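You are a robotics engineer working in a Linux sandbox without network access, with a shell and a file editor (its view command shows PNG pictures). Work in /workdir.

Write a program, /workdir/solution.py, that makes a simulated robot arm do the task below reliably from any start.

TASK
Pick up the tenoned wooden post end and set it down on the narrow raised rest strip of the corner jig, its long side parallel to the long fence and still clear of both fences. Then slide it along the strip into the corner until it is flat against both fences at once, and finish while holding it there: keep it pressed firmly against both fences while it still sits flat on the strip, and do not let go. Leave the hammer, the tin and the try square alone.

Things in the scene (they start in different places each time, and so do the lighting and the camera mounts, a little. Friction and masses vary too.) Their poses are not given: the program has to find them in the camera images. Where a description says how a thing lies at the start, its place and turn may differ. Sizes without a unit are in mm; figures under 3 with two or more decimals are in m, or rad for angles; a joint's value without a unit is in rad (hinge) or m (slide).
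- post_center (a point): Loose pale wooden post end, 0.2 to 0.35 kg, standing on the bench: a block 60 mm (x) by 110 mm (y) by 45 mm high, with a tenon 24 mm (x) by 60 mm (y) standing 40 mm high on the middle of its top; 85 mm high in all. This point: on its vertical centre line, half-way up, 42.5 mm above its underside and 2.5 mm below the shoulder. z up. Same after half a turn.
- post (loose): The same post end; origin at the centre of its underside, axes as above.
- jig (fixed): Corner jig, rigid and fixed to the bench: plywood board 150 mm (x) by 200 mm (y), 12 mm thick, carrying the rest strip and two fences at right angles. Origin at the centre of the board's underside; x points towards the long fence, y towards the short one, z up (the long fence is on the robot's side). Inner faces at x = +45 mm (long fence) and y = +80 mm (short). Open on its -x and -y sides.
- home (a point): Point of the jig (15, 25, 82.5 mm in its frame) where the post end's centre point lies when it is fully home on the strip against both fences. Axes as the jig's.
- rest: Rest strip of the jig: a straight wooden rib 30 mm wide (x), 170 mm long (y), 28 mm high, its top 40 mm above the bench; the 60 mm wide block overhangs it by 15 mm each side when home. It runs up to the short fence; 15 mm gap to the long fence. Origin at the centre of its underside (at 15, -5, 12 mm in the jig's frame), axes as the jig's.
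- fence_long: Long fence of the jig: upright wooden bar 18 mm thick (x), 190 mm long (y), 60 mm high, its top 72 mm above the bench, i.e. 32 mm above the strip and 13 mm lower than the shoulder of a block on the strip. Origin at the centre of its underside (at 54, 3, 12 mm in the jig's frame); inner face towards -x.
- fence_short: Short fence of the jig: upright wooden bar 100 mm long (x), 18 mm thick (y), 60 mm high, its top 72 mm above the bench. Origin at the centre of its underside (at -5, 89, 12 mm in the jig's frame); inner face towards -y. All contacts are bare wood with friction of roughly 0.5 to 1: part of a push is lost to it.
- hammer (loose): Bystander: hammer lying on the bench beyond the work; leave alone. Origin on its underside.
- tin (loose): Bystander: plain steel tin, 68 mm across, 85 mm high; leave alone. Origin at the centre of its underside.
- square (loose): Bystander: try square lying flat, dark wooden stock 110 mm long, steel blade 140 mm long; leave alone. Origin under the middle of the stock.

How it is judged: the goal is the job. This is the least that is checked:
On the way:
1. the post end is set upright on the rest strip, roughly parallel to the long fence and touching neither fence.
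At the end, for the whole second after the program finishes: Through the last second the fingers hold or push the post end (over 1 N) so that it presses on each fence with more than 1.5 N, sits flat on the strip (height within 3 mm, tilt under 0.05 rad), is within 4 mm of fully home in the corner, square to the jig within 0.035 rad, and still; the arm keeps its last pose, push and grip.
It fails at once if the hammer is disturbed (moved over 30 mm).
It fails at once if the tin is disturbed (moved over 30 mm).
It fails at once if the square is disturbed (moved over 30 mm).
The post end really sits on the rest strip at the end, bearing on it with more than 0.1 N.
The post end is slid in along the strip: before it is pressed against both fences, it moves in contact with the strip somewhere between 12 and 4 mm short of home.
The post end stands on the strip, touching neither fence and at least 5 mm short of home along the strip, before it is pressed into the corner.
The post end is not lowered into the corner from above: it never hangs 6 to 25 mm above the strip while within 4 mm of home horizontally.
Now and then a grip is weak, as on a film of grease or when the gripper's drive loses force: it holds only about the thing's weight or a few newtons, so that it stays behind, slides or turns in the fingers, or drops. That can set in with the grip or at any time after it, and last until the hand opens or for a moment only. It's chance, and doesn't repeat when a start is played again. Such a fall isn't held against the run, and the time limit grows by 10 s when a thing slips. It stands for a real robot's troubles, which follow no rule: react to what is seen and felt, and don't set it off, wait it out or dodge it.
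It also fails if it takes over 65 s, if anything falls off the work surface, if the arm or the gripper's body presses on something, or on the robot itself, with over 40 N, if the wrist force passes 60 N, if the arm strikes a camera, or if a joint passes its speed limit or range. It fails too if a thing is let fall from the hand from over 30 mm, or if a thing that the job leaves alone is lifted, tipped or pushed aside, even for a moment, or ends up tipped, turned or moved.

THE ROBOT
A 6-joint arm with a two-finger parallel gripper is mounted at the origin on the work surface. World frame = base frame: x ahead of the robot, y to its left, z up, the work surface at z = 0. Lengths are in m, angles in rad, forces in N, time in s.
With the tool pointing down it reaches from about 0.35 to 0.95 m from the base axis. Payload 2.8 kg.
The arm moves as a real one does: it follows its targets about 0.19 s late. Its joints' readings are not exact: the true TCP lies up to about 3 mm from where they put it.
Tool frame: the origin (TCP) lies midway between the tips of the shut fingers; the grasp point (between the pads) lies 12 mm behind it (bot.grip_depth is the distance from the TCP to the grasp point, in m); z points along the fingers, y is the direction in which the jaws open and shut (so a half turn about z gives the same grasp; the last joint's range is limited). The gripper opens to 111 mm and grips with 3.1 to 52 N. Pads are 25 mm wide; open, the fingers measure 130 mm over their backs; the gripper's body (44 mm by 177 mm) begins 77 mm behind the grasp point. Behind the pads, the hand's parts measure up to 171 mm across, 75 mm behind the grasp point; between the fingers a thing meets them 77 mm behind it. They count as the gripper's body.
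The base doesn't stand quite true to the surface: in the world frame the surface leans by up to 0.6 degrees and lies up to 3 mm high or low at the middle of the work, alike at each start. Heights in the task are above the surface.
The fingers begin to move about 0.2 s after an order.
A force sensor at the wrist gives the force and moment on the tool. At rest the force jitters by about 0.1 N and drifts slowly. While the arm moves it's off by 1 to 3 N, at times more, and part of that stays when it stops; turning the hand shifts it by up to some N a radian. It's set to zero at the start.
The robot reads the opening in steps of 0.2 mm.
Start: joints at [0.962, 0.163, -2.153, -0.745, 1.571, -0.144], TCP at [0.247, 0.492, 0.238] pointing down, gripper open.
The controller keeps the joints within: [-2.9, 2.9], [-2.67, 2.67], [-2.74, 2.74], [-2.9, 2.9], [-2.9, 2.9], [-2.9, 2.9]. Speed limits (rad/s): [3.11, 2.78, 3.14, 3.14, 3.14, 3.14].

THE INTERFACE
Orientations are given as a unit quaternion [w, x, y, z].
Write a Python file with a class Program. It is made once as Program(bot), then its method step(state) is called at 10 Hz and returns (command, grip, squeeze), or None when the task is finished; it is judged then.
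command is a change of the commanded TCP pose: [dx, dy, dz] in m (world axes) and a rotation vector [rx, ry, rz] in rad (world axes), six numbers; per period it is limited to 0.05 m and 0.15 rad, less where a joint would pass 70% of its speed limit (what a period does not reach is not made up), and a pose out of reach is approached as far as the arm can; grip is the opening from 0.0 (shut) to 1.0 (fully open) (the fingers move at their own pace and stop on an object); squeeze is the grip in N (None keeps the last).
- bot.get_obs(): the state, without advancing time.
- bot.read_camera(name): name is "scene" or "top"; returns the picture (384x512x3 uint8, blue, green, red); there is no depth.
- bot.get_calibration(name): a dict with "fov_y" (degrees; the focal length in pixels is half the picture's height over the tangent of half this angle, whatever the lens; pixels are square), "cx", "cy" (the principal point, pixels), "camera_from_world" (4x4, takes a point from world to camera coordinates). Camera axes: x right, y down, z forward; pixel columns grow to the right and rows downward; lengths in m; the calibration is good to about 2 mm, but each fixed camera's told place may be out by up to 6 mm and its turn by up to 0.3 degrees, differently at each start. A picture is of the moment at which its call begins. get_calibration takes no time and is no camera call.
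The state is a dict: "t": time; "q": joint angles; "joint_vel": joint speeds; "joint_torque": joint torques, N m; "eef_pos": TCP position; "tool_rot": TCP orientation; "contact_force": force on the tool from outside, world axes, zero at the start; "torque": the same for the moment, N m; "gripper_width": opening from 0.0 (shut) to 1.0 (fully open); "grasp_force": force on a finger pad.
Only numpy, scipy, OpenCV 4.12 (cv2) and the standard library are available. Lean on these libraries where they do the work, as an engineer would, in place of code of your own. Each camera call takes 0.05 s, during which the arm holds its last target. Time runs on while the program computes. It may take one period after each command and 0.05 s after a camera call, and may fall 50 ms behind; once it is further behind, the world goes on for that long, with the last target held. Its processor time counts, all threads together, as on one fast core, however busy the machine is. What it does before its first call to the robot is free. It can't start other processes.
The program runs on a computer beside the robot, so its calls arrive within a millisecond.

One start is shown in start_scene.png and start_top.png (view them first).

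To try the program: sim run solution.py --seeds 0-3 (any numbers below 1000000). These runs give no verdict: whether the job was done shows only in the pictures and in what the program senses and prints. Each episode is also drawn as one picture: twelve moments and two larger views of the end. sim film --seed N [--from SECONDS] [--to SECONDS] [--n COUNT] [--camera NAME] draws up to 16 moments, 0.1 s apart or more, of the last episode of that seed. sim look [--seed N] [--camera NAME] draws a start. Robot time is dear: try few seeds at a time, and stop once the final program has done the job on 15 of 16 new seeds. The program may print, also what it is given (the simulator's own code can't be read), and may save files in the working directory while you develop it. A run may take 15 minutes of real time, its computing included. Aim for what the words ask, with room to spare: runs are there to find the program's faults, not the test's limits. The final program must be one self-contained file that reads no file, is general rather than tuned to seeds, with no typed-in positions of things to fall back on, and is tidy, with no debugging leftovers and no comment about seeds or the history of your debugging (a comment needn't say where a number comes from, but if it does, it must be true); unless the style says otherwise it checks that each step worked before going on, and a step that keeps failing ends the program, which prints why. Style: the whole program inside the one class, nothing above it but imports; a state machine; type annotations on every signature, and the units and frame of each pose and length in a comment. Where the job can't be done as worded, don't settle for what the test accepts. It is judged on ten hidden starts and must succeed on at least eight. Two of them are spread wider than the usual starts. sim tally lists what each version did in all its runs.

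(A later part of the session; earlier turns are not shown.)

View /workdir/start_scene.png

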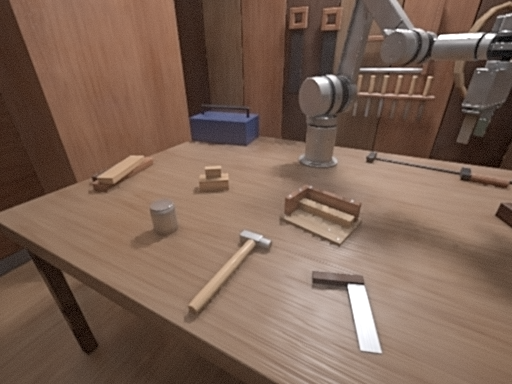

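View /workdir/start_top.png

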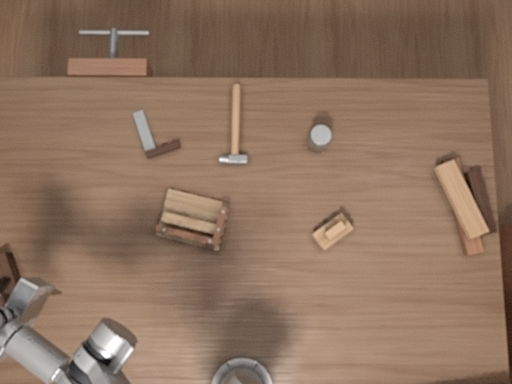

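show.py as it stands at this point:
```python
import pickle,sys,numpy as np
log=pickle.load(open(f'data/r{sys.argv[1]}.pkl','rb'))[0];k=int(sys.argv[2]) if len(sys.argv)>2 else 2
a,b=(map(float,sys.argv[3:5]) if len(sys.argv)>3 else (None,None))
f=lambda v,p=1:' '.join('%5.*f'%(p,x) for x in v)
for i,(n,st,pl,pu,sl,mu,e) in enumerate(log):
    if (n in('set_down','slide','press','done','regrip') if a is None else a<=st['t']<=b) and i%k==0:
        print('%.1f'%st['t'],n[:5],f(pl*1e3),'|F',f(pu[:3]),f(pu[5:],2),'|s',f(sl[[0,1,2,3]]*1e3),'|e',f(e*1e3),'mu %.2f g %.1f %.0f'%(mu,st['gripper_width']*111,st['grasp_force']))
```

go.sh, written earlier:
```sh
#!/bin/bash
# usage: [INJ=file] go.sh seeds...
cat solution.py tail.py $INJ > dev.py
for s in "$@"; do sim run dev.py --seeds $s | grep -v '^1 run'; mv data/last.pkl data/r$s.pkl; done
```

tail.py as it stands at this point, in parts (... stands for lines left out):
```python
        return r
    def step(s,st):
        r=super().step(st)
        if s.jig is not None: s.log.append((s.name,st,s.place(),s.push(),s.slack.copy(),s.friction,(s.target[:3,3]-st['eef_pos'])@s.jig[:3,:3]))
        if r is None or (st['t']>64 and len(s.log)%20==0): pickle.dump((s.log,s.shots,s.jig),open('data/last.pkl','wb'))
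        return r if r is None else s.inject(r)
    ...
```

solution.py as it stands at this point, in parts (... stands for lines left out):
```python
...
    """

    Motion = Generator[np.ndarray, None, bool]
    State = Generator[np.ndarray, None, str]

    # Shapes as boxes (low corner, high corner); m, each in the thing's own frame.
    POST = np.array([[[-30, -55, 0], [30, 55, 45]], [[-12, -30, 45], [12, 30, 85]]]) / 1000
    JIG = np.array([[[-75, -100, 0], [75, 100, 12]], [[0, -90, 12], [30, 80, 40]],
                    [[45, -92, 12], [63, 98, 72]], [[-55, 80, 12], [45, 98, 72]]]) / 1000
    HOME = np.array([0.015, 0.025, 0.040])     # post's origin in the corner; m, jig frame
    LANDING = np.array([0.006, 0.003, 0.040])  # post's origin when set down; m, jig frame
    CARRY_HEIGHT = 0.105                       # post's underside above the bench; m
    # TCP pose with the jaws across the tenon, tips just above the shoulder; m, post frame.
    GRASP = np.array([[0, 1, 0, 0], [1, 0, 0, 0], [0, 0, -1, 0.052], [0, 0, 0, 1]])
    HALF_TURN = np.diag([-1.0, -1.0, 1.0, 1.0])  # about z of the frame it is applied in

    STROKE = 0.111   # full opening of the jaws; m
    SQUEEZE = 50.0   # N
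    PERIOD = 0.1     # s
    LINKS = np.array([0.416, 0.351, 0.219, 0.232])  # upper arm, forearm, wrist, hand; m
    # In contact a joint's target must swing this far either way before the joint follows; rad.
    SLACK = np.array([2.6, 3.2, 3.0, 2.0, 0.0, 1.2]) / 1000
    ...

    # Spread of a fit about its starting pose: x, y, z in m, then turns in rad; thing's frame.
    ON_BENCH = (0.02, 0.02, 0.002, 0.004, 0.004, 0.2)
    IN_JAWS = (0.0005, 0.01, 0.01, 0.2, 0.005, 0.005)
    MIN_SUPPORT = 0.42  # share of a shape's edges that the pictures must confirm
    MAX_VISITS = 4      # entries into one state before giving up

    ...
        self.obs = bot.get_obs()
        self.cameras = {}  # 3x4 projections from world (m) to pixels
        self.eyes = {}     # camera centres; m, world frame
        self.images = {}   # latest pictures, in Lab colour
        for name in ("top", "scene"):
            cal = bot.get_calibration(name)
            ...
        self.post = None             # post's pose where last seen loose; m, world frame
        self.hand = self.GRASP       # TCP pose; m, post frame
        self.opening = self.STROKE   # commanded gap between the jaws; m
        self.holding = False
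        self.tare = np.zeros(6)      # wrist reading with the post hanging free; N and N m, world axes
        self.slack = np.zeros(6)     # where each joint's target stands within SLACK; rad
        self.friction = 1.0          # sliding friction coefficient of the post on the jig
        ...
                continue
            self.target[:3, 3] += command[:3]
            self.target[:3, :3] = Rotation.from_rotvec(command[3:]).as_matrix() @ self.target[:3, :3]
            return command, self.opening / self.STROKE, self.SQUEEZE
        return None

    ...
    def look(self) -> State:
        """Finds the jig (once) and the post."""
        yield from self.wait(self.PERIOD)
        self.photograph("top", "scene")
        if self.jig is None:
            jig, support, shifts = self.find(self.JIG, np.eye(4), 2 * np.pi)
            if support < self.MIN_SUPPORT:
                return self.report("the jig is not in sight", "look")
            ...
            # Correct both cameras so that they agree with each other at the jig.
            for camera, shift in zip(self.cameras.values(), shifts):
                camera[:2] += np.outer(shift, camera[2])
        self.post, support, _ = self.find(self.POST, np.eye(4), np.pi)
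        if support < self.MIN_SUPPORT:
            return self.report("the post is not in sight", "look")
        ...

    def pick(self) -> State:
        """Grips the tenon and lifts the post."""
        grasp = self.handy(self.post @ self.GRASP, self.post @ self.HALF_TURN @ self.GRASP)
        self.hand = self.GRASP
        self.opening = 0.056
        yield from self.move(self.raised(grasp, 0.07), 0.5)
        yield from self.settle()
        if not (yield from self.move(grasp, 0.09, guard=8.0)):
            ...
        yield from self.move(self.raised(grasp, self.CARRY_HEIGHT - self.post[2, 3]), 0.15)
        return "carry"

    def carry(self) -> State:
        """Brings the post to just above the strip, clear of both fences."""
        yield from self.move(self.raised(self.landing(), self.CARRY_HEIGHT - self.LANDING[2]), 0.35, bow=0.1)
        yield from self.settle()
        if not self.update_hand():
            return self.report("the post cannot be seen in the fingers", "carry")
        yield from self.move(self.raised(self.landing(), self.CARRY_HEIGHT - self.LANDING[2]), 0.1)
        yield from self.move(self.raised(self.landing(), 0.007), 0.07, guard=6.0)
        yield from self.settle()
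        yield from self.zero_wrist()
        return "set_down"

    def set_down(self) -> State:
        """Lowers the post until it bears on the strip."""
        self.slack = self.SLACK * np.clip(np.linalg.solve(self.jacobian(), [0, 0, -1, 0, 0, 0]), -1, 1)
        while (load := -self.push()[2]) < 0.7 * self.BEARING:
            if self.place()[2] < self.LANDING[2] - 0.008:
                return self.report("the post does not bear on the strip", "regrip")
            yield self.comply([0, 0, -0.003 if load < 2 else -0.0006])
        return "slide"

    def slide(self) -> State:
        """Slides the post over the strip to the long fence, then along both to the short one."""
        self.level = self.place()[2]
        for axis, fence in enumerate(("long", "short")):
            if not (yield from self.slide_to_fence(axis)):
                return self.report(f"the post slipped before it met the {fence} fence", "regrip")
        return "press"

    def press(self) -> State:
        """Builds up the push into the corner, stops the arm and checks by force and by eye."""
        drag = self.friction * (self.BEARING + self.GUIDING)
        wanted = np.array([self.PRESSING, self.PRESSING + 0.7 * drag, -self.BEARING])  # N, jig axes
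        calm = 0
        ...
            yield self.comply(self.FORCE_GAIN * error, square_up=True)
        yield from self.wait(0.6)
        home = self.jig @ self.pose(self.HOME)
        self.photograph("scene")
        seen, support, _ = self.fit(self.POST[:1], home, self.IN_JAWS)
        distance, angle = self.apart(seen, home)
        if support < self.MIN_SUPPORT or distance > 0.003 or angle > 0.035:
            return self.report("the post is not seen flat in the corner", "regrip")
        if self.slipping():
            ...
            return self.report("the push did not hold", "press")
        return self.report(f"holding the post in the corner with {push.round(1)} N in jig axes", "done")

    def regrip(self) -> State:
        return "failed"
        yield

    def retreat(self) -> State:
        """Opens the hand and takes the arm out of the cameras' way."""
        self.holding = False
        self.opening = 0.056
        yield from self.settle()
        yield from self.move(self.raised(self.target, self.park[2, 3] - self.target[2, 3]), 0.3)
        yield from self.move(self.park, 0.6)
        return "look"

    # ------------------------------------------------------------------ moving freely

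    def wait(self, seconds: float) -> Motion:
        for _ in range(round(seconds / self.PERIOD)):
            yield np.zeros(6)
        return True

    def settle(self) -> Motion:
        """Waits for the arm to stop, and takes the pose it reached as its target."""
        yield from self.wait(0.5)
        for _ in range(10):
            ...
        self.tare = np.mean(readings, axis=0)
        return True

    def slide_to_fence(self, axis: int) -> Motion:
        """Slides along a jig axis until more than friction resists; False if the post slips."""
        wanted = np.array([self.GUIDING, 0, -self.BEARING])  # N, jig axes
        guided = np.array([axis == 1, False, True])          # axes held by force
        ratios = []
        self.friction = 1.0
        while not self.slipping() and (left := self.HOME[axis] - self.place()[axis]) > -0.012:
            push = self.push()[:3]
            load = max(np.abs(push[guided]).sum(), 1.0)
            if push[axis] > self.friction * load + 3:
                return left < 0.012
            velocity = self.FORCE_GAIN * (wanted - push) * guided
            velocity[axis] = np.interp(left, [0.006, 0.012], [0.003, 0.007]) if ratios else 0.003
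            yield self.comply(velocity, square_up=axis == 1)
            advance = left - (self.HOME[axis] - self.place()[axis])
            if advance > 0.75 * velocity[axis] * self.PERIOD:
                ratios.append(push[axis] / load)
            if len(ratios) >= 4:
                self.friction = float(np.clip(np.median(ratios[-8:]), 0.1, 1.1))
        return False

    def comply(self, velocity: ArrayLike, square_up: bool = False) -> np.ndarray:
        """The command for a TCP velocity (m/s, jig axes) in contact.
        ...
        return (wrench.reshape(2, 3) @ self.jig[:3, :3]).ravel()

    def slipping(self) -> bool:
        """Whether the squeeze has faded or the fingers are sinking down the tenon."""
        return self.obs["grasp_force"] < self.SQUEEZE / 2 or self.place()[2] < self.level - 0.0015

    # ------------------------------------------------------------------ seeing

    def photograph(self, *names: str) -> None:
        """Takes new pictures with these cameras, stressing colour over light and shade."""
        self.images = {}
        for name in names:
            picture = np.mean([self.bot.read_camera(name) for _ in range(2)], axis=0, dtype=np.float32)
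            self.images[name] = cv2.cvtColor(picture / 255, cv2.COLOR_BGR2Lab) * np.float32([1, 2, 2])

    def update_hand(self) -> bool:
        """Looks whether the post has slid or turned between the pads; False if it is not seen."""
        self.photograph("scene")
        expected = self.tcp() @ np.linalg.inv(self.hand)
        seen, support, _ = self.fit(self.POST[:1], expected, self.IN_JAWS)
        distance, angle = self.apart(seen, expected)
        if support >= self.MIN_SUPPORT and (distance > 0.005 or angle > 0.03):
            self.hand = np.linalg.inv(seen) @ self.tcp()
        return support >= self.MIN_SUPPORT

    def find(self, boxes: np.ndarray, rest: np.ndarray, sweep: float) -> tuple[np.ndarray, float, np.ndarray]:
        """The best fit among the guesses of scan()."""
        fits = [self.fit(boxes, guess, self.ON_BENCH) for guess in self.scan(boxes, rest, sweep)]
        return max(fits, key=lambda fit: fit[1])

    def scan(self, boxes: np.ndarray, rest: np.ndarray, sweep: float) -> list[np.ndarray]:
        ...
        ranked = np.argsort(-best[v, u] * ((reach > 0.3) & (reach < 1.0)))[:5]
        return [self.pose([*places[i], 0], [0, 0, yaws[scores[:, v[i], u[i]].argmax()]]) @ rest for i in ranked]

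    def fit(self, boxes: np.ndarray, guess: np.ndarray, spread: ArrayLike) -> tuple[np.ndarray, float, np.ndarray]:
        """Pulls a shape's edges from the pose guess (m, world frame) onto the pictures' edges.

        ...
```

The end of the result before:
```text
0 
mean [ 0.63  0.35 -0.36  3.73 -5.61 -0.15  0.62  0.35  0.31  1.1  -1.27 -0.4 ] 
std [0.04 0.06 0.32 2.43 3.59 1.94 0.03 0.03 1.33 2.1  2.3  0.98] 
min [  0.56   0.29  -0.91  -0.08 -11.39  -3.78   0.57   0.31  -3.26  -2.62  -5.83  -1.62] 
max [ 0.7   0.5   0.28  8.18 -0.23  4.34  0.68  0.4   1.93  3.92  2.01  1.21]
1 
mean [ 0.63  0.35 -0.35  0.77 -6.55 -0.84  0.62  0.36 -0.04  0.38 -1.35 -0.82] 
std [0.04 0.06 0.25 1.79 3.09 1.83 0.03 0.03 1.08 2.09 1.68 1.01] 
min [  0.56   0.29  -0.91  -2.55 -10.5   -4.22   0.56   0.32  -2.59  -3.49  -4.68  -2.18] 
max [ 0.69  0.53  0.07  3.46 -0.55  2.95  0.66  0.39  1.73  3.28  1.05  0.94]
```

```bash
cd /workdir; cat > ed.py <<'E'
def sub(*pairs):
    s=open('solution.py').read()
    for a,b in pairs:
        assert s.count(a)==1,(s.count(a),a)
        s=s.replace(a,b)
    open('solution.py','w').write(s)
def method(name,new):
    import re
    s=open('solution.py').read()
    m=re.search(r'^    def %s\(.*?(?=^    (def |# ---|@))'%name,s,re.S|re.M)
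    open('solution.py','w').write(s[:m.start()]+new.strip('\n')+'\n\n'+s[m.end():])
E
cat > e1.py <<'E'
from ed import *
method('photograph','''
    def photograph(self, *names: str) -> None:
        """Takes new pictures with these cameras, as locally scaled luminance and Lab chroma."""
        self.images = {}
        for name in names:
            picture = np.mean([self.bot.read_camera(name) for _ in range(2)], axis=0, dtype=np.float32)
            lightness, a, b = cv2.split(cv2.cvtColor(picture / 255, cv2.COLOR_BGR2Lab))
            luminance = ((lightness + 16) / 116) ** 3
            self.images[name] = cv2.merge([22 * luminance / cv2.blur(luminance, (27, 27)), 2 * a, 2 * b])
''')
method('update_hand','''
    def update_hand(self) -> bool:
        """Looks where the post sits between the pads; False if it is not seen there."""
        self.photograph("scene")
        expected = self.tcp() @ np.linalg.inv(self.hand)
        seen, support, _ = self.best_fit(self.BLOCK, [self.raised(expected, -sag) for sag in (0, 0.01, 0.02)],
                                         self.TURNING_IN_JAWS)
        if self.apart(seen, expected)[1] < self.VISIBLE_TILT:
            expected[:3, 3] = seen[:3, 3]
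            seen, support, _ = self.fit(self.BLOCK, expected, self.SLIDING_IN_JAWS)
        if support >= self.MIN_SUPPORT:
            self.hand = np.linalg.inv(seen) @ self.tcp()
        return support >= self.MIN_SUPPORT
''')
method('find','''
    def best_fit(self, boxes: np.ndarray, guesses: list[np.ndarray], spread: ArrayLike) -> Fit:
        """The best supported fit from several starting poses (m, world frame)."""
        return max((self.fit(boxes, guess, spread) for guess in guesses), key=lambda fit: fit[1])
''')
method('carry','''
    def carry(self) -> State:
        """Brings the post to just above the strip, clear of both fences."""
        height = self.CARRY_HEIGHT - self.HOME[2]
        yield from self.move(self.raised(self.standing_at(self.landing), height), 0.4, bow=0.1)
        yield from self.settle()
        if not self.update_hand():
            return self.report("the post cannot be seen in the fingers", "carry")
        yield from self.move(self.raised(self.standing_at(self.landing), height), 0.1)
        if not (yield from self.move(self.raised(self.standing_at(self.landing), 0.006), 0.07, guard=6.0)):
            self.landing -= [0.004, 0.004, 0]
            return self.report("the post met something above the strip", "carry")
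        yield from self.settle()
        yield from self.zero_wrist()
        return "set_down"
''')
method('set_down','''
    def set_down(self) -> State:
        """Lowers the post until it bears on the strip; a lighter squeeze lets it turn flat."""
        self.slack = self.SLACK * np.clip(np.linalg.solve(self.jacobian(), [0, 0, -10, 0, 0, 0]), -1, 1)
        self.squeeze = self.SEATING_SQUEEZE
        borne = 0  # periods for which the strip has carried the load
        while borne < 3:
            if self.place()[2] < self.HOME[2] - 0.007:
                return self.report("the post does not bear on the strip", "regrip")
            load = -self.push()[2]
            borne = borne + 1 if load > 0.8 * self.BEARING else 0
            yield self.comply([0, 0, -np.interp(load, [1.5, 2.5, self.BEARING], [0.003, 0.0012, 0])])
        self.squeeze = self.SQUEEZE
        yield from self.wait(0.3)
        self.level = self.place()[2]
        distance, angle = self.apart(self.hand, self.GRASP)
        if distance > 0.012 or angle > self.VISIBLE_TILT:
            return self.report("the post sits badly in the fingers", "regrip")
        return "slide"
''')
method('regrip','''
    def regrip(self) -> State:
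        """Opens the jaws just clear of the tenon, centres them on it and grips afresh."""
        self.holding = False
        self.opening = 0.036
        yield self.towards(self.tcp())
        yield from self.settle()
        self.photograph("scene")
        x, y, _ = self.place()
        guesses = [self.jig @ self.pose([x, min(y, self.HOME[1]) - lag, self.HOME[2]]) for lag in (0, 0.012)]
        seen, support, _ = self.best_fit(self.BLOCK, guesses, self.SLIDING_IN_JAWS)
        _, y, z = self.apply(np.linalg.inv(self.jig), seen[:3, 3])
        if support < self.MIN_SUPPORT or abs(z - self.HOME[2]) > 0.006:
            return self.report("the post is not standing on the strip", "retreat")
        self.hand = self.GRASP
        yield from self.move(self.standing_at([x, y, self.HOME[2]]), 0.05, guard=8.0)
        yield from self.settle()
        yield from self.zero_wrist()
        if not (yield from self.close()):
            return self.report("no firm grip on the tenon", "regrip")
        return "set_down"
''')
method('landing','''
    def standing_at(self, place: ArrayLike) -> np.ndarray:
        """The TCP pose (m, world frame) that stands the held post at place (m, jig frame)."""
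        post = self.jig @ self.pose(place)
        return self.handy(post @ self.hand, post @ self.HALF_TURN @ self.hand)
''')
method('slide_to_fence','''
    def slide_to_fence(self, axis: int) -> Motion:
        """Slides along a jig axis until more than friction resists; False on a slip or a jam."""
        wanted = np.array([self.GUIDING, 0, -self.BEARING])  # N, jig axes
        guided = np.array([axis == 1, False, True])          # axes held by force
        drags = []                                           # push over load while sliding freely
        while not self.slipping() and (left := self.HOME[axis] - self.place()[axis]) > -0.012:
            push = self.push()[:3]
            load = max(np.abs(push[guided]).sum(), 1.0)
            near = left < 0.009
            if push[axis] > (self.friction if near else 1.5) * load + 3:
                return near
            velocity = self.FORCE_GAIN * (wanted - push) * guided
            velocity[axis] = np.interp(left, [0.005, 0.01], [0.003, 0.007]) if axis == 1 and drags else 0.003
            yield self.comply(velocity, square_up=axis == 1)
            if left - (self.HOME[axis] - self.place()[axis]) > 0.75 * velocity[axis] * self.PERIOD:
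                drags.append(push[axis] / load)
            if len(drags) >= 5:
                self.friction = float(np.clip(np.median(drags[-12:]), 0.2, 1.1))
        return False
''')
sub(('''    LANDING = np.array([0.006, 0.003, 0.040])  # post's origin when set down; m, jig frame
''','''    CLEARANCE = np.array([0.009, 0.018, 0])    # gaps to the fences when set down; m, jig axes
'''),
('''    JIG = np''','''    BLOCK = POST[:1]  # the part that the fingers leave in sight
    JIG = np'''),
('''    State = Generator[np.ndarray, None, str]
''','''    State = Generator[np.ndarray, None, str]
    Fit = tuple[np.ndarray, float, np.ndarray]
'''),
('spread: ArrayLike) -> tuple[np.ndarray, float, np.ndarray]:','spread: ArrayLike) -> Fit:'),
('''    SQUEEZE = 50.0   # N
''','''    SQUEEZE = 50.0   # N
    SEATING_SQUEEZE = 18.0  # N
'''),
('''    IN_JAWS = (0.0005, 0.01, 0.01, 0.2, 0.005, 0.005)
''','''    SLIDING_IN_JAWS = (0.0005, 0.015, 0.015, 0, 0, 0)
    TURNING_IN_JAWS = (0.0005, 0.015, 0.015, 0.2, 0, 0)
    VISIBLE_TILT = 0.08  # least tilt of the post that the scene camera tells from none; rad
'''),
('''        self.holding = False
        self.tare''','''        self.squeeze = self.SQUEEZE  # N
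        self.holding = False
        self.landing = self.HOME - self.CLEARANCE  # post's origin when set down; m, jig frame
        self.level = self.HOME[2]    # height of the strip as felt; m, jig frame
        self.tare'''),
('self.opening / self.STROKE, self.SQUEEZE','self.opening / self.STROKE, self.squeeze'),
('self.find(self.JIG, np.eye(4), 2 * np.pi)','self.best_fit(self.JIG, self.scan(self.JIG, np.eye(4), 2 * np.pi), self.ON_BENCH)'),
('self.find(self.POST, np.eye(4), np.pi)','self.best_fit(self.POST, self.scan(self.POST, np.eye(4), np.pi), self.ON_BENCH)'),
('''        self.level = self.place()[2]
        for axis''','''        for axis'''),
('''self.fit(self.POST[:1], home, self.IN_JAWS)''','self.fit(self.BLOCK, home, self.TURNING_IN_JAWS)'),
('distance > 0.003 or angle > 0.035','distance > 0.004 or angle > self.VISIBLE_TILT'),
('''        self.opening = 0.0
''','''        self.opening, self.squeeze = 0.0, self.SQUEEZE
'''),
('''the fingers are sinking down the tenon."""
        return self.obs["grasp_force"] < self.SQUEEZE / 2 or self.place()[2] < self.level - 0.0015''','''the hand has left its level, by a slip or a tilt."""
        return self.obs["grasp_force"] < self.SQUEEZE / 4 or abs(self.place()[2] - self.level) > 0.0015'''),
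('# latest pictures, in Lab colour','# latest pictures'),
('''        grasp = self.handy(self.post @ self.GRASP, self.post @ self.HALF_TURN @ self.GRASP)
''','''        grasp = self.handy(self.post @ self.GRASP, self.post @ self.HALF_TURN @ self.GRASP)
'''))
E
python3 e1.py; sed -i 's/s.IN_JAWS/s.TURNING_IN_JAWS/' shots.py
sed -i "s/(s.target\[:3,3\]-st\['eef_pos'\])@s.jig\[:3,:3\]/np.linalg.solve(s.jacobian(),-s.towards(s.tcp()))/" tail.py
./go.sh 1 2 3; python3 show.py 2 3
```

```text
seed 1: ran (54.59 s, 0.79 s of it while the program computed)
  peaks (forces smoothed over 0.04 s; joint_speed as a share of its limit): {'wrist_N': 32.84, 'joint_speed': 0.41}
  printed:
      [0.0 look]
      [0.1 pick]
      [6.8 carry]
         fit [-0.  -5.1 -1.5] [ 0.057  0.    -0.   ] 0.65
         fit [-0.  -5.6  8.1] [0.054 0.    0.   ] 0.65
         fit [-0.   4.7 -3.8] [0.113 0.    0.   ] 0.36
         fit [-0.  -2.9  1.1] [-0.  0.  0.] 0.62
      [13.2 set_down]
    23.6 s: the post does not bear on the strip -> regrip
      [23.6 regrip] [ 5.5  6.8 33. ] [-1.72 -0.07 -6.99 -0.02] mu 1.00
         fit [ 0.  -0.4 -1.6] [-0.  0.  0.] 0.61
         fit [ 0.  10.8 -1.6] [-0.  0.  0.] 0.61
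      [26.5 set_down]
      [28.3 slide] [ 5.4  7.  39.8] [-1.180e+00  2.460e+00 -1.351e+01 -1.000e-02] mu 1.00
      [39.9 press] [18.8 28.  39.7] [  2.83  10.42 -16.54   0.14] mu 0.28
         fit [ 0.1  1.1 -2.3] [-0.015 -0.     0.   ] 0.58
    46.5 s: the push did not hold -> press
      [46.5 press] [18.9 27.8 39.8] [ 9.11  9.79 -0.69  0.07] mu 0.28
         fit [ 0.1  1.2 -2.2] [-0.018 -0.     0.   ] 0.57
    53.2 s: holding the post in the corner with [12.3 12.1 -8.3] N in jig axes -> done
      [53.2 done] [18.8 27.8 39.9] [12.32 12.06 -8.3  -0.03] mu 0.28
seed 1 drawn, picture: /workdir/pics/film_17_1.png
seed 2: ran (50.93 s, 0.83 s of it while the program computed)
  peaks (forces smoothed over 0.04 s; joint_speed as a share of its limit): {'wrist_N': 21.14, 'joint_speed': 0.3}
  printed:
      [0.0 look]
      [0.1 pick]
      [7.2 carry]
         fit [-0.1  0.6 -1.9] [0.016 0.    0.   ] 0.69
         fit [-0.1  0.4  7.5] [0.015 0.    0.   ] 0.68
         fit [-0.  -2.7 -2.3] [-0.13 -0.    0.  ] 0.32
         fit [-0.1 -0.8  0.7] [0. 0. 0.] 0.67
      [11.8 set_down]
      [14.9 slide] [ 6.1  5.8 39.5] [ -1.67  -1.62 -11.73   0.03] mu 1.00
      [22.8 press] [12.4 26.5 39.6] [ 5.63  7.75 -6.57  0.02] mu 0.26
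         fit [ 0.   0.2 -1.3] [-0.028 -0.     0.   ] 0.59
    29.4 s: the push did not hold -> press
      [29.4 press] [12.2 26.3 40. ] [  5.15  11.04 -14.59  -0.07] mu 0.26
         fit [ 0.  -0.4 -1.1] [-0.027 -0.     0.   ] 0.59
    36.1 s: the push did not hold -> press
      [36.1 press] [12.2 26.3 40. ] [  6.78  12.27 -15.96  -0.  ] mu 0.26
         fit [ 0.   0.7 -0.9] [-0.016 -0.     0.   ] 0.59
    42.8 s: the push did not hold -> press
      [42.8 press] [12.2 26.4 40.2] [11.53 14.22 -4.94 -0.06] mu 0.26
         fit [ 0.   0.3 -1.2] [-0.032 -0.     0.   ] 0.6
    49.5 s: the push did not hold -> press
      [49.5 press] [12.2 26.3 40.1] [  7.96  12.76 -15.43  -0.06] mu 0.26
    49.5 s: giving up after 4 tries at 'press' -> failed
seed 2 drawn, picture: /workdir/pics/film_18_2.png
seed 3: ran (68.62 s, 0.92 s of it while the program computed)
  peaks (forces smoothed over 0.04 s; joint_speed as a share of its limit): {'wrist_N': 40.44, 'joint_speed': 0.26}
  printed:
      [0.0 look]
      [0.1 pick]
      [6.8 carry]
         fit [ 0.   3.9 -0.6] [ 0. -0. -0.] 0.68
         fit [0.  0.8 7.8] [-0.089  0.    -0.   ] 0.58
         fit [0.  5.8 1.3] [ 0.072  0.    -0.   ] 0.34
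         fit [0.  0.2 0.1] [-0. -0. -0.] 0.68
      [12.7 set_down]
      [16.7 slide] [ 5.5  7.6 36.9] [-1.71 -1.79 -9.51 -0.12] mu 1.00
      [28.9 press] [19.4 29.9 36.7] [  2.46   7.72 -13.07   0.07] mu 0.29
         fit [ 0.1  3.7 -2.4] [-0.005 -0.     0.   ] 0.63
    35.5 s: the post is not seen flat in the corner -> regrip
      [35.5 regrip] [19.5 29.8 36.8] [ 9.290e+00  1.182e+01 -6.140e+00 -1.000e-02] mu 0.29
         fit [ 0.   6.5 -4. ] [-0. -0.  0.] 0.61
         fit [ 0.  17.5 -3.9] [-0. -0.  0.] 0.6
      [38.5 set_down]
      [40.1 slide] [19.  31.5 40.2] [ -6.65  22.69 -19.37   0.53] mu 0.29
      [41.3 press] [19.3 31.6 40.5] [ 4.91 21.37 -5.98  0.34] mu 0.29
         fit [ 0.1  3.7 -1.8] [-0.002 -0.     0.   ] 0.65
    47.9 s: the post is not seen flat in the corner -> regrip
      [47.9 regrip] [19.4 31.7 40.3] [11.42 14.31 -5.26 -0.06] mu 0.29
         fit [ 0.   6.4 -4. ] [-0. -0.  0.] 0.59
         fit [ 0.  17.4 -3.8] [-0. -0.  0.] 0.59
      [50.6 set_down]
    53.4 s: the post does not bear on the strip -> regrip
      [53.4 regrip] [19.  31.6 33. ] [-0.32  0.27 -0.23  0.05] mu 0.29
         fit [ 0.1  4.6 -2.9] [-0. -0.  0.] 0.57
         fit [ 0.  15.5 -2.7] [-0. -0.  0.] 0.57
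      [56.2 set_down]
      [57.5 slide] [17.2 29.3 41.8] [ -6.96  10.68 -24.     0.36] mu 0.29
      [60.6 press] [18.6 29.2 41.8] [  0.36   6.97 -12.66   0.05] mu 0.29
         fit [ 0.1  2.9 -1.8] [-0.007 -0.    -0.   ] 0.63
    67.2 s: holding the post in the corner with [ 8.4 12.8 -7.6] N in jig axes -> done
      [67.2 done] [18.8 29.3 42. ] [ 8.36 12.79 -7.61  0.1 ] mu 0.29
seed 3 drawn, picture: /workdir/pics/film_19_3.png
12.0 set_d   6.2   6.8  45.7 |F   0.3  -0.0  -0.2 -0.03 |s   0.1   3.2  -3.0  -2.0 |e   0.1   1.5  -0.3  -3.4  -0.0   0.2 mu 1.00 g 23.9 18
12.3 set_d   6.0   6.7  44.9 |F   0.2   0.1   0.1 -0.01 |s   0.3   3.2  -3.0  -2.0 |e   0.4   1.3  -0.6  -3.2   0.0   0.4 mu 1.00 g 23.9 18
12.6 set_d   6.4   7.1  43.8 |F   0.0  -0.5   0.1 -0.01 |s   0.4   3.2  -3.0  -2.0 |e   0.5   1.7   0.4  -3.3   0.0   0.5 mu 1.00 g 23.9 18
12.9 set_d   6.3   6.9  43.0 |F  -0.2  -0.4   0.0  0.01 |s   0.6   3.2  -3.0  -2.0 |e   0.7   1.7   0.2  -3.2  -0.0   0.7 mu 1.00 g 23.9 18
13.2 set_d   6.7   6.5  42.2 |F  -0.2  -0.0   0.1  0.00 |s   0.7   3.2  -3.0  -2.0 |e  -0.5   1.8  -0.1  -3.3  -0.0   0.2 mu 1.00 g 23.9 18
13.5 set_d   6.6   6.3  41.4 |F  -0.4   0.0   0.2 -0.00 |s   0.9   3.2  -3.0  -2.0 |e  -0.4   1.8  -0.4  -3.3  -0.0   0.3 mu 1.00 g 23.9 18
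13.8 set_d   6.5   6.2  40.6 |F  -0.0  -0.1  -0.1  0.00 |s   1.0   3.2  -3.0  -2.0 |e  -0.2   1.8  -0.6  -3.2  -0.0   0.5 mu 1.00 g 23.9 18
14.1 set_d   6.4   6.2  39.7 |F   0.3   0.5  -0.9 -0.03 |s   1.2   3.2  -3.0  -2.0 |e  -0.0   1.8  -0.7  -3.1  -0.0  -0.0 mu 1.00 g 23.9 18
14.4 set_d   6.2   5.9  39.5 |F  -2.4  -1.4 -11.4  0.01 |s   1.2   3.2  -3.0  -2.0 |e   0.0  -0.0  -0.1   1.0  -0.0   0.0 mu 1.00 g 23.9 18
14.7 set_d   6.1   5.8  39.4 |F  -1.9  -1.8 -12.0  0.01 |s   1.2   3.2  -3.0  -2.0 |e   0.1  -0.4  -0.1   1.8   0.0   0.0 mu 1.00 g 23.9 50
15.0 slide   6.1   5.8  39.5 |F  -1.7  -1.8 -12.0  0.00 |s   2.6  -0.3  -3.0  -2.0 |e   2.3  -4.3  -1.1   1.3   0.0   0.9 mu 1.00 g 23.9 50
15.3 slide   6.3   5.7  39.4 |F   1.2  -0.9  -9.1 -0.00 |s   2.6  -3.2  -3.0  -2.0 |e   3.0  -7.8  -2.5   0.4   0.3   1.5 mu 1.00 g 23.9 50
15.6 slide   7.3   5.5  39.4 |F   1.8   0.1 -10.1 -0.04 |s   2.6  -3.2  -3.0  -2.0 |e   2.7  -8.2  -2.3   1.5   0.2   1.7 mu 1.00 g 23.9 50
15.9 slide   8.0   5.4  39.5 |F   2.3   0.0 -11.7 -0.06 |s   2.6  -3.2  -3.0  -2.0 |e   2.8  -8.7  -2.6   2.2   0.3   1.7 mu 0.20 g 23.9 50
16.2 slide   8.7   5.3  39.4 |F   3.0  -0.5 -13.6 -0.05 |s   2.6  -3.2  -3.0  -2.0 |e   2.9  -9.5  -2.9   3.0   0.3   1.7 mu 0.20 g 23.9 50
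16.5 slide   9.4   5.1  39.4 |F   3.4  -0.6 -15.5 -0.04 |s   2.6  -3.2  -3.0  -2.0 |e   3.0 -10.5  -3.1   4.1   0.3   1.7 mu 0.21 g 23.9 50
16.8 slide  10.7   5.3  39.5 |F   2.4   0.4 -10.6 -0.06 |s   2.6  -3.2  -3.0  -2.0 |e   2.7 -10.2  -2.6   3.8   0.2   1.7 mu 0.20 g 23.9 50
17.1 slide  11.6   5.4  39.5 |F   2.5   0.0 -11.4 -0.05 |s   2.6  -3.2  -3.0  -2.0 |e   2.8 -10.0  -2.7   3.0   0.2   1.7 mu 0.21 g 23.9 50
17.4 slide  12.1   5.5  39.5 |F   7.0   1.3  -8.5  0.20 |s  -2.6  -3.2  -3.0  -2.0 |e  -3.5 -10.0  -3.8   1.7   0.5  -2.7 mu 0.21 g 23.9 50
17.7 slide  12.3   5.7  39.6 |F  10.5   3.2  -3.6  0.53 |s  -2.6  -1.4  -3.0  -2.0 |e  -5.0  -7.9  -4.3   1.7   0.5  -3.2 mu 0.21 g 23.9 50
18.0 slide  12.3   6.0  39.7 |F  13.1   3.7  -2.4  0.73 |s  -2.6   2.5  -3.0  -2.0 |e  -6.5  -3.6  -4.6   1.9   1.0  -3.1 mu 0.21 g 23.9 50
18.3 slide  12.3   6.4  39.7 |F  15.0   4.4  -1.1  0.79 |s  -2.6   3.2  -3.0  -2.0 |e  -8.4  -2.2  -4.8   2.0   2.0  -2.4 mu 0.21 g 23.9 50
18.6 slide  12.2   7.2  39.6 |F   9.6   4.3  -5.5  0.55 |s  -2.6  -0.0  -3.0  -2.0 |e  -9.7  -5.5  -6.3   0.8   1.6  -4.4 mu 0.21 g 23.9 50
18.9 slide  12.2   8.6  39.5 |F   5.1   5.0 -12.5  0.29 |s  -2.6  -3.2  -3.0  -2.0 |e -10.6  -9.9  -7.4   1.6   1.3  -6.4 mu 0.21 g 23.9 50
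19.2 slide  12.2  10.4  39.5 |F   4.5   4.9 -14.1  0.25 |s  -2.6  -3.2  -3.0  -2.0 |e -11.0 -11.1  -7.9   2.8   1.3  -6.1 mu 0.21 g 23.9 50
19.5 slide  12.3  12.8  39.5 |F   5.7   4.9 -11.5  0.24 |s  -2.6  -3.2  -3.0  -2.0 |e -10.7 -10.8  -7.6   1.9   1.4  -6.1 mu 0.28 g 23.9 50
19.8 slide  12.3  15.0  39.5 |F   5.5   4.4 -11.2  0.16 |s  -2.6  -3.2  -3.0  -2.0 |e -10.8 -10.6  -7.5   1.7   1.5  -6.1 mu 0.28 g 23.9 50
20.1 slide  12.3  17.1  39.6 |F   5.3   4.6 -10.8  0.09 |s  -2.6  -3.2  -3.0  -2.0 |e -10.4 -10.4  -6.6   2.1   1.5  -5.7 mu 0.28 g 23.9 50
20.4 slide  12.3  18.9  39.5 |F   5.2   4.3 -10.8  0.09 |s  -2.6  -3.2  -3.0  -2.0 |e  -9.7 -10.2  -5.5   2.7   1.4  -5.1 mu 0.28 g 23.9 50
20.7 slide  12.3  20.2  39.6 |F   5.0   4.3 -10.4  0.07 |s  -2.6  -3.2  -3.0  -2.0 |e  -9.3 -10.0  -4.9   3.2   1.5  -4.6 mu 0.28 g 23.9 50
21.0 slide  12.3  21.2  39.5 |F   5.1   4.7 -10.5  0.05 |s  -2.6  -3.2  -3.0  -2.0 |e  -9.2 -10.0  -4.6   3.3   1.5  -4.5 mu 0.28 g 23.9 50
21.3 slide  12.3  22.1  39.6 |F   4.9   4.5 -10.8  0.01 |s  -2.6  -3.2  -3.0  -2.0 |e  -9.3  -9.9  -4.6   3.2   1.6  -4.5 mu 0.28 g 23.9 50
21.6 slide  12.3  23.1  39.5 |F   5.0   4.3 -10.3  0.03 |s  -2.6  -3.2  -3.0  -2.0 |e  -9.2 -10.0  -4.5   3.2   1.6  -4.4 mu 0.29 g 23.9 50
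21.9 slide  12.3  24.0  39.6 |F   5.4   4.0 -10.3  0.01 |s  -2.6  -3.2  -3.0  -2.0 |e  -9.3  -9.9  -4.5   3.2   1.6  -4.5 mu 0.28 g 23.9 50
22.2 slide  12.4  24.9  39.6 |F   5.2   4.1 -10.4  0.02 |s  -2.6  -3.2  -3.0  -2.0 |e  -9.3  -9.9  -4.5   3.2   1.6  -4.4 mu 0.28 g 23.9 50
22.5 slide  12.3  25.8  39.6 |F   5.1   3.8 -10.2  0.01 |s  -2.6  -3.2  -3.0  -2.0 |e  -9.3 -10.0  -4.5   3.1   1.5  -4.5 mu 0.27 g 23.9 50
22.8 press  12.4  26.5  39.6 |F   5.6   7.7  -6.6  0.02 |s  -2.6  -2.3  -3.0  -2.0 |e  -9.0  -8.8  -4.3   3.2   1.1  -4.0 mu 0.26 g 23.9 50
23.1 press  12.4  26.5  39.8 |F   6.5   9.9  -5.7  0.03 |s  -2.4   1.2  -3.0  -2.0 |e  -8.1  -4.9  -3.9   4.1   0.3  -2.6 mu 0.26 g 23.9 50
23.4 press  12.4  26.5  39.9 |F   8.4  10.2  -3.6  0.02 |s  -2.4   3.2  -3.0  -2.0 |e  -8.2  -2.2  -3.9   4.0   0.2  -2.2 mu 0.26 g 23.9 50
23.7 press  12.3  26.5  40.0 |F   9.5  10.3  -2.0  0.01 |s  -2.6   3.2  -3.0  -2.0 |e  -8.4  -1.2  -3.8   3.5   0.3  -2.4 mu 0.26 g 23.9 50
24.0 press  12.4  26.6  40.0 |F  10.1   9.9  -0.1  0.03 |s  -2.6   3.2  -3.0  -2.0 |e  -8.5   0.1  -3.6   2.9   0.4  -3.2 mu 0.26 g 23.9 50
24.3 press  12.3  26.5  40.0 |F   8.8   7.2  -4.6  0.04 |s  -2.6   3.2  -3.0  -2.0 |e  -8.8   0.8  -3.6   3.0   0.3  -3.6 mu 0.26 g 23.9 50
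24.6 press  12.3  26.4  39.9 |F   6.8   7.9  -8.2  0.03 |s  -2.6   3.2  -3.0  -2.0 |e  -8.9  -0.2  -3.8   4.5   0.3  -3.7 mu 0.26 g 23.9 50
24.9 press  12.3  26.4  39.9 |F   7.9   9.2  -6.9  0.04 |s  -2.6   3.2  -3.0  -2.0 |e  -8.9  -0.1  -4.0   4.6   0.3  -3.4 mu 0.26 g 23.9 50
25.2 press  12.3  26.4  39.9 |F   8.4   9.7  -7.2  0.05 |s  -2.6   3.2  -3.0  -2.0 |e  -9.0  -0.1  -4.0   4.9   0.3  -3.1 mu 0.26 g 23.9 50
25.5 press  12.3  26.4  40.0 |F   8.4   9.7  -7.7  0.04 |s  -2.6   3.2  -3.0  -2.0 |e  -9.1  -0.0  -4.2   5.2   0.2  -3.1 mu 0.26 g 23.9 50
25.8 press  12.3  26.4  39.9 |F   8.7  10.0  -7.8  0.04 |s  -2.6   3.2  -3.0  -2.0 |e  -9.3  -0.1  -4.3   5.4   0.3  -3.0 mu 0.26 g 23.9 50
26.1 press  12.2  26.4  39.9 |F   8.6  10.5  -8.2  0.06 |s  -2.6   3.2  -3.0  -2.0 |e  -9.2  -0.1  -4.4   5.7   0.2  -2.4 mu 0.26 g 23.9 50
26.4 press  12.2  26.4  39.9 |F   8.8  10.4  -8.5  0.04 |s  -2.6   3.2  -3.0  -2.0 |e  -9.3  -0.1  -4.5   5.8   0.3  -2.1 mu 0.26 g 23.9 50
26.7 press  12.2  26.4  40.0 |F   9.1  10.8  -8.5  0.06 |s  -2.6   3.2  -3.0  -2.0 |e  -9.3  -0.1  -4.5   6.0   0.3  -1.4 mu 0.26 g 23.9 50
27.0 press  12.2  26.3  40.0 |F   8.9  10.9  -8.6  0.05 |s  -2.6   3.2  -3.0  -2.0 |e  -9.4  -0.0  -4.7   6.2   0.3  -0.9 mu 0.26 g 23.9 50
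27.3 press  12.3  26.3  40.0 |F   6.5  12.4  -9.6 -0.07 |s  -1.4   3.0  -3.0  -2.0 |e  -7.3  -0.3  -4.5   6.4  -1.1  -0.9 mu 0.26 g 23.9 50
27.6 press  12.3  26.3  40.0 |F   7.1  12.5  -8.8 -0.06 |s  -0.2   3.2  -3.0  -2.0 |e  -6.0  -0.1  -4.6   6.4  -1.1  -0.9 mu 0.26 g 23.9 50
27.9 press  12.3  26.3  40.0 |F   7.6  13.0  -8.1 -0.06 |s   1.0   3.2  -3.0  -2.0 |e  -4.6   0.2  -4.6   6.4  -1.1  -0.9 mu 0.26 g 23.9 50
28.2 press  12.2  26.4  40.0 |F   8.2  12.9  -7.8 -0.07 |s   1.9   3.2  -3.0  -2.0 |e  -3.6   0.4  -4.6   6.3  -1.1  -1.3 mu 0.26 g 23.9 50
28.5 press  12.2  26.3  40.1 |F   8.6  12.8  -7.2 -0.08 |s   2.6   3.2  -3.0  -2.0 |e  -2.8   0.8  -4.6   6.1  -1.1  -2.0 mu 0.26 g 23.9 50
28.8 press  12.2  26.3  40.0 |F   7.0  11.1 -12.0 -0.07 |s   2.6   3.2  -3.0  -2.0 |e  -2.7   0.7  -4.5   6.6  -1.1  -2.6 mu 0.26 g 23.9 50
29.1 press  12.2  26.3  40.0 |F   5.2  10.9 -14.9 -0.04 |s   2.6   3.2  -3.0  -2.0 |e  -2.8   0.2  -4.4   7.4  -1.2  -2.6 mu 0.26 g 23.9 50
29.4 press  12.2  26.3  40.0 |F   5.2  11.0 -14.6 -0.07 |s   2.6   1.2  -3.0  -1.0 |e  -2.7  -2.0  -4.5   8.6  -1.1  -2.6 mu 0.26 g 23.9 50
29.8 press  12.2  26.3  40.0 |F   5.3  10.9 -14.7 -0.08 |s   2.6  -3.2  -3.0   2.0 |e  -2.6  -7.2  -4.9  11.9  -1.1  -2.8 mu 0.26 g 23.9 50
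30.1 press  12.2  26.3  40.0 |F   5.5  10.9 -14.6 -0.07 |s   2.6  -3.2  -3.0   2.0 |e  -2.4  -7.9  -5.2  12.3  -1.2  -2.8 mu 0.26 g 23.9 50
30.4 press  12.2  26.3  39.9 |F   5.2  11.0 -14.7 -0.06 |s   2.6  -3.2  -3.0   2.0 |e  -2.2  -8.8  -5.6  12.7  -1.2  -2.8 mu 0.26 g 23.9 50
30.7 press  12.2  26.3  40.0 |F   8.6  14.8 -15.0 -0.07 |s   2.6  -3.2  -2.5   2.0 |e  -2.0  -9.4  -5.1  13.5  -1.2  -2.6 mu 0.26 g 23.9 50
31.0 press  12.2  26.3  40.0 |F   8.4  14.6 -15.1 -0.06 |s   2.6  -3.2  -1.6   2.0 |e  -1.8 -10.1  -4.1  14.3  -1.2  -2.1 mu 0.26 g 23.9 50
31.3 press  12.2  26.3  40.1 |F   8.1  11.3  -5.4 -0.06 |s   2.6   0.6  -3.0  -2.0 |e  -1.8  -5.3  -5.5   9.3  -1.1  -3.0 mu 0.26 g 23.9 50
31.6 press  12.3  26.3  40.1 |F  10.8  14.8  -7.2 -0.06 |s   2.6   3.2  -2.0  -2.0 |e  -1.8  -2.2  -4.4   9.0  -1.1  -3.6 mu 0.26 g 23.9 50
31.9 press  12.3  26.4  40.1 |F  11.0  14.9  -7.2  0.00 |s   2.6   3.2  -0.4  -2.0 |e  -1.7  -1.8  -2.6   8.8  -1.1  -3.0 mu 0.26 g 23.9 50
32.2 press  12.2  26.4  40.1 |F  11.1  14.7  -7.4  0.00 |s   2.6   3.2   1.2  -2.0 |e  -1.6  -1.3  -0.8   8.5  -1.0  -2.1 mu 0.26 g 23.9 50
32.5 press  12.2  26.4  40.1 |F  10.9  14.7  -7.2 -0.00 |s   2.6   3.2   2.8  -2.0 |e  -1.5  -0.9   1.0   8.3  -1.1  -1.3 mu 0.26 g 23.9 50
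32.8 press  12.2  26.3  40.1 |F  10.9  14.6  -7.4  0.02 |s   2.6   3.2   3.0  -2.0 |e  -1.5  -0.5   1.4   8.2  -1.1  -0.6 mu 0.26 g 23.9 50
33.1 press  12.3  26.4  40.1 |F  10.8  14.7  -7.3  0.01 |s   2.6   3.2   3.0  -2.0 |e  -1.4  -0.0   1.7   7.8  -1.1  -0.4 mu 0.26 g 23.9 50
33.4 press  12.2  26.4  40.1 |F  11.0  14.9  -7.3  0.01 |s   2.6   3.2   3.0  -2.0 |e  -1.3   0.4   1.8   7.6  -1.1  -0.3 mu 0.26 g 23.9 50
33.7 press  12.2  26.3  40.2 |F  10.9  14.8  -7.3  0.01 |s   2.6   3.2   3.0  -2.0 |e  -1.3   0.8   2.0   7.4  -1.1  -0.2 mu 0.26 g 23.9 50
34.0 press  12.3  26.4  40.1 |F  10.9  14.9  -7.4  0.01 |s   2.6   3.2   3.0  -2.0 |e  -1.2   1.2   2.2   7.2  -1.1  -0.1 mu 0.26 g 23.9 50
34.3 press  12.2  26.3  40.0 |F   6.9  12.3 -15.9  0.02 |s   2.6  -0.2   2.6   1.1 |e  -1.1  -3.2   1.8  11.6  -1.2  -0.1 mu 0.26 g 23.9 50
34.6 press  12.2  26.3  40.0 |F   6.7  12.6 -15.9  0.01 |s   2.6  -3.2   1.3   2.0 |e  -1.0  -7.1   0.4  13.3  -1.2   0.1 mu 0.26 g 23.9 50
34.9 press  12.2  26.3  40.0 |F   6.6  12.4 -15.7 -0.00 |s   2.6  -3.2  -0.0   2.0 |e  -0.9  -8.0  -1.1  14.0  -1.2   0.2 mu 0.26 g 23.9 50
35.2 press  12.2  26.3  40.0 |F   6.8  12.3 -15.6 -0.01 |s   2.6  -3.2  -1.4   2.0 |e  -0.7  -8.9  -2.6  14.8  -1.1   0.4 mu 0.26 g 23.9 50
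35.5 press  12.2  26.3  40.0 |F   6.5  12.5 -15.9  0.02 |s   2.6  -3.2  -2.3   2.0 |e  -0.7  -9.4  -3.6  15.2  -1.1   0.5 mu 0.26 g 23.9 50
35.8 press  12.2  26.3  40.0 |F   6.7  12.4 -15.9 -0.00 |s   2.6  -3.2  -2.3   2.0 |e  -0.6  -9.5  -3.7  15.2  -1.1   0.5 mu 0.26 g 23.9 50
36.1 press  12.2  26.3  40.0 |F   6.8  12.3 -16.0 -0.00 |s   2.6  -3.2  -2.7   2.0 |e  -0.5  -9.8  -4.2  15.4  -1.2   0.5 mu 0.26 g 23.9 50
36.5 press  12.2  26.4  40.1 |F   7.4  10.7  -5.5  0.02 |s   2.6  -1.7  -3.0  -0.5 |e  -0.4  -8.2  -4.5  12.8  -1.1   0.7 mu 0.26 g 23.9 50
36.8 press  12.2  26.4  40.1 |F  10.1  13.6  -6.6  0.02 |s   2.6   3.1  -2.9  -2.0 |e  -0.3  -2.8  -4.5  10.6  -1.1   0.7 mu 0.26 g 23.9 50
37.1 press  12.2  26.4  40.1 |F  10.1  13.7  -6.8 -0.00 |s   2.6   3.2  -2.5  -2.0 |e  -0.3  -2.1  -4.1  10.2  -1.0   0.8 mu 0.26 g 23.9 50
37.4 press  12.2  26.3  40.1 |F   9.9  13.5  -6.6 -0.08 |s   2.6   3.2  -2.2  -2.0 |e  -0.3  -1.7  -3.8   9.7  -1.1  -0.3 mu 0.26 g 23.9 50
37.7 press  12.2  26.3  40.1 |F   9.7  13.5  -6.8 -0.05 |s   2.6   3.2  -2.0  -2.0 |e  -0.3  -1.2  -3.6   9.2  -1.1  -1.0 mu 0.26 g 23.9 50
38.0 press  12.2  26.3  40.1 |F   9.9  13.3  -6.6 -0.06 |s   2.6   3.2  -1.8  -2.0 |e  -0.2  -0.7  -3.3   8.8  -1.1  -2.0 mu 0.26 g 23.9 50
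38.3 press  12.2  26.4  40.1 |F   9.9  13.4  -6.7 -0.07 |s   2.6   3.2  -1.6  -2.0 |e  -0.1  -0.2  -3.1   8.3  -1.1  -2.4 mu 0.26 g 23.9 50
38.6 press  12.2  26.3  40.1 |F  10.0  13.6  -6.9 -0.06 |s   2.6   3.2  -1.4  -2.0 |e  -0.1   0.3  -2.8   7.9  -1.1  -2.5 mu 0.26 g 23.9 50
38.9 press  12.3  26.3  40.1 |F  10.0  13.6  -6.8 -0.07 |s   2.6   3.2  -1.0  -2.0 |e  -0.1   0.7  -2.5   7.4  -1.1  -2.6 mu 0.26 g 23.9 50
39.2 press  12.2  26.3  40.2 |F  10.1  13.6  -7.0 -0.06 |s   2.6   3.2  -0.7  -2.0 |e  -0.0   1.3  -2.1   7.0  -1.1  -2.7 mu 0.26 g 23.9 50
39.5 press  12.2  26.2  40.0 |F   6.8  12.0 -15.1 -0.06 |s   2.6  -2.5  -1.8   2.0 |e   0.1  -5.8  -3.3  12.5  -1.2  -2.7 mu 0.26 g 23.9 50
39.8 press  12.2  26.2  40.0 |F   6.7  12.1 -15.0 -0.06 |s   2.6  -3.2  -3.0   2.0 |e   0.2  -7.4  -4.8  13.1  -1.2  -2.7 mu 0.26 g 23.9 50
40.1 press  12.2  26.2  40.0 |F   6.8  11.9 -15.0 -0.07 |s   2.6  -3.2  -3.0   2.0 |e   0.3  -8.2  -4.9  13.7  -1.2  -2.8 mu 0.26 g 23.9 50
40.4 press  12.1  26.2  40.1 |F   6.8  12.1 -15.3 -0.06 |s   2.6  -3.2  -3.0   2.0 |e   0.5  -9.0  -5.2  14.3  -1.2  -2.7 mu 0.26 g 23.9 50
40.7 press  12.2  26.2  40.0 |F   6.9  12.0 -15.1 -0.05 |s   2.6  -3.2  -3.0   2.0 |e   0.6  -9.8  -5.4  14.8  -1.2  -2.8 mu 0.26 g 23.9 50
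41.0 press  12.2  26.3  40.1 |F   8.0  12.2  -7.5 -0.06 |s   2.6  -2.3  -3.0   0.6 |e   0.7  -9.0  -5.5  13.5  -1.1  -2.8 mu 0.26 g 23.9 50
41.3 press  12.2  26.4  40.2 |F  11.4  14.3  -4.9 -0.06 |s   2.6   3.2  -1.8  -2.0 |e   0.8  -2.4  -3.8  10.3  -1.1  -2.9 mu 0.26 g 23.9 50
41.6 press  12.2  26.4  40.2 |F  11.5  14.1  -4.9 -0.06 |s   2.6   3.2  -0.4  -2.0 |e   0.7  -1.6  -2.2   9.8  -1.0  -3.1 mu 0.26 g 23.9 50
41.9 press  12.2  26.4  40.2 |F  11.4  14.4  -5.0 -0.06 |s   2.6   3.2   1.1  -2.0 |e   0.8  -0.8  -0.6   9.2  -1.0  -3.2 mu 0.26 g 23.9 50
42.2 press  12.3  26.4  40.2 |F  11.3  14.3  -5.0 -0.07 |s   2.6   3.2   1.9  -2.0 |e   0.7  -0.3   0.4   8.8  -1.1  -3.3 mu 0.26 g 23.9 50
42.5 press  12.2  26.4  40.2 |F  11.5  14.4  -5.1 -0.05 |s   2.6   3.2   1.9  -2.0 |e   0.8  -0.3   0.4   8.8  -1.0  -3.3 mu 0.26 g 23.9 50
42.8 press  12.2  26.4  40.2 |F  11.5  14.2  -4.9 -0.06 |s   2.6   3.2   2.4  -2.0 |e   0.8   0.0   0.9   8.5  -1.1  -3.4 mu 0.26 g 23.9 50
43.2 press  12.3  26.4  40.2 |F  11.6  14.3  -5.1 -0.06 |s   2.6   3.2   3.0  -2.0 |e   0.8   0.7   1.7   7.9  -1.0  -3.5 mu 0.26 g 23.9 50
43.5 press  12.2  26.3  40.2 |F  11.0  13.4  -8.5 -0.06 |s   2.5   3.2   3.0  -2.0 |e   0.6   1.2   1.8   7.6  -1.1  -3.7 mu 0.26 g 23.9 50
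43.8 press  12.2  26.3  40.1 |F   8.0  12.8 -15.2  0.01 |s   2.6  -2.5   2.6   2.0 |e   0.8  -5.8   1.3  13.1  -1.2  -2.1 mu 0.26 g 23.9 50
44.1 press  12.2  26.3  40.1 |F   8.2  12.5 -15.0  0.02 |s   2.6  -3.2   1.9   2.0 |e   0.9  -7.3   0.6  13.8  -1.2  -1.0 mu 0.26 g 23.9 50
44.4 press  12.2  26.3  40.1 |F   8.0  12.7 -14.9  0.02 |s   2.6  -3.2   1.4   2.0 |e   1.0  -8.0  -0.0  14.5  -1.2  -0.4 mu 0.26 g 23.9 50
44.7 press  12.3  26.3  40.1 |F   8.1  12.9 -15.0  0.01 |s   2.6  -3.2   0.9   2.0 |e   1.1  -8.7  -0.5  15.1  -1.2  -0.2 mu 0.26 g 23.9 50
45.0 press  12.2  26.3  40.1 |F   7.9  12.6 -15.0  0.03 |s   2.6  -3.2   0.3   2.0 |e   1.3  -9.5  -1.3  15.8  -1.2  -0.1 mu 0.26 g 23.9 50
45.3 press  12.2  26.3  40.1 |F   7.9  12.7 -15.0  0.02 |s   2.6  -3.2  -0.3   2.0 |e   1.3 -10.2  -1.9  16.5  -1.2   0.1 mu 0.26 g 23.9 50
45.6 press  12.2  26.3  40.2 |F   8.4  11.4  -4.4 -0.00 |s   2.6   2.5  -2.2  -2.0 |e   1.4  -3.3  -4.0  11.3  -1.1   0.0 mu 0.26 g 23.9 50
45.9 press  12.2  26.3  40.2 |F   8.3  11.3  -4.3  0.01 |s   2.6   3.2  -3.0  -2.0 |e   1.4  -1.9  -5.0  10.2  -1.1   0.1 mu 0.26 g 23.9 50
46.2 press  12.3  26.4  40.2 |F  11.3  14.4  -5.7  0.02 |s   2.6   3.2  -2.5  -2.0 |e   1.4  -1.1  -4.5   9.4  -1.1   0.2 mu 0.26 g 23.9 50
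46.5 press  12.3  26.4  40.2 |F  11.5  14.3  -5.8  0.01 |s   2.6   3.2  -1.2  -2.0 |e   1.4  -0.5  -3.0   9.0  -1.1   0.2 mu 0.26 g 23.9 50
46.8 press  12.2  26.3  40.2 |F  11.2  14.4  -5.9  0.02 |s   2.6   3.2   0.2  -2.0 |e   1.5   0.2  -1.4   8.5  -1.1   0.3 mu 0.26 g 23.9 50
47.1 press  12.2  26.4  40.2 |F  11.2  14.5  -5.8  0.02 |s   2.6   3.2   1.7  -2.0 |e   1.5   0.8   0.3   8.0  -1.1   0.3 mu 0.26 g 23.9 50
47.4 press  12.2  26.3  40.2 |F  11.1  14.2  -7.2 -0.00 |s   2.6   3.2   3.0  -2.0 |e   1.5   1.4   1.7   7.7  -1.1   0.4 mu 0.26 g 23.9 50
47.7 press  12.2  26.3  40.1 |F   7.9  13.1 -15.4  0.02 |s   2.6  -2.7   2.5   2.0 |e   1.6  -5.9   1.2  13.2  -1.1   0.5 mu 0.26 g 23.9 50
48.0 press  12.2  26.3  40.1 |F   7.8  12.9 -15.3  0.01 |s   2.6  -3.2   2.0   2.0 |e   1.7  -7.3   0.6  14.0  -1.2   0.8 mu 0.26 g 23.9 50
48.3 press  12.2  26.3  40.1 |F   8.2  12.8 -15.3  0.00 |s   2.6  -3.2   1.5   2.0 |e   1.9  -8.0   0.0  14.8  -1.2   0.8 mu 0.26 g 23.9 50
48.6 press  12.2  26.3  40.1 |F   8.0  13.1 -15.4 -0.05 |s   2.6  -3.2   1.1   2.0 |e   2.0  -8.9  -0.4  15.5  -1.2   0.5 mu 0.26 g 23.9 50
48.9 press  12.2  26.3  40.1 |F   7.9  13.1 -15.3 -0.05 |s   2.6  -3.2   0.8   2.0 |e   2.1  -9.4  -0.8  16.0  -1.2   0.3 mu 0.26 g 23.9 50
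49.2 press  12.2  26.2  40.1 |F   8.1  12.9 -15.6 -0.08 |s   2.6  -3.2   0.8   2.0 |e   2.0  -9.4  -0.8  16.0  -1.2   0.3 mu 0.26 g 23.9 50
49.5 press  12.2  26.3  40.1 |F   8.0  12.8 -15.4 -0.06 |s   2.6  -3.2   0.8   2.0 |e   2.0  -9.5  -0.8  16.0  -1.1   0.3 mu 0.26 g 23.9 50
```

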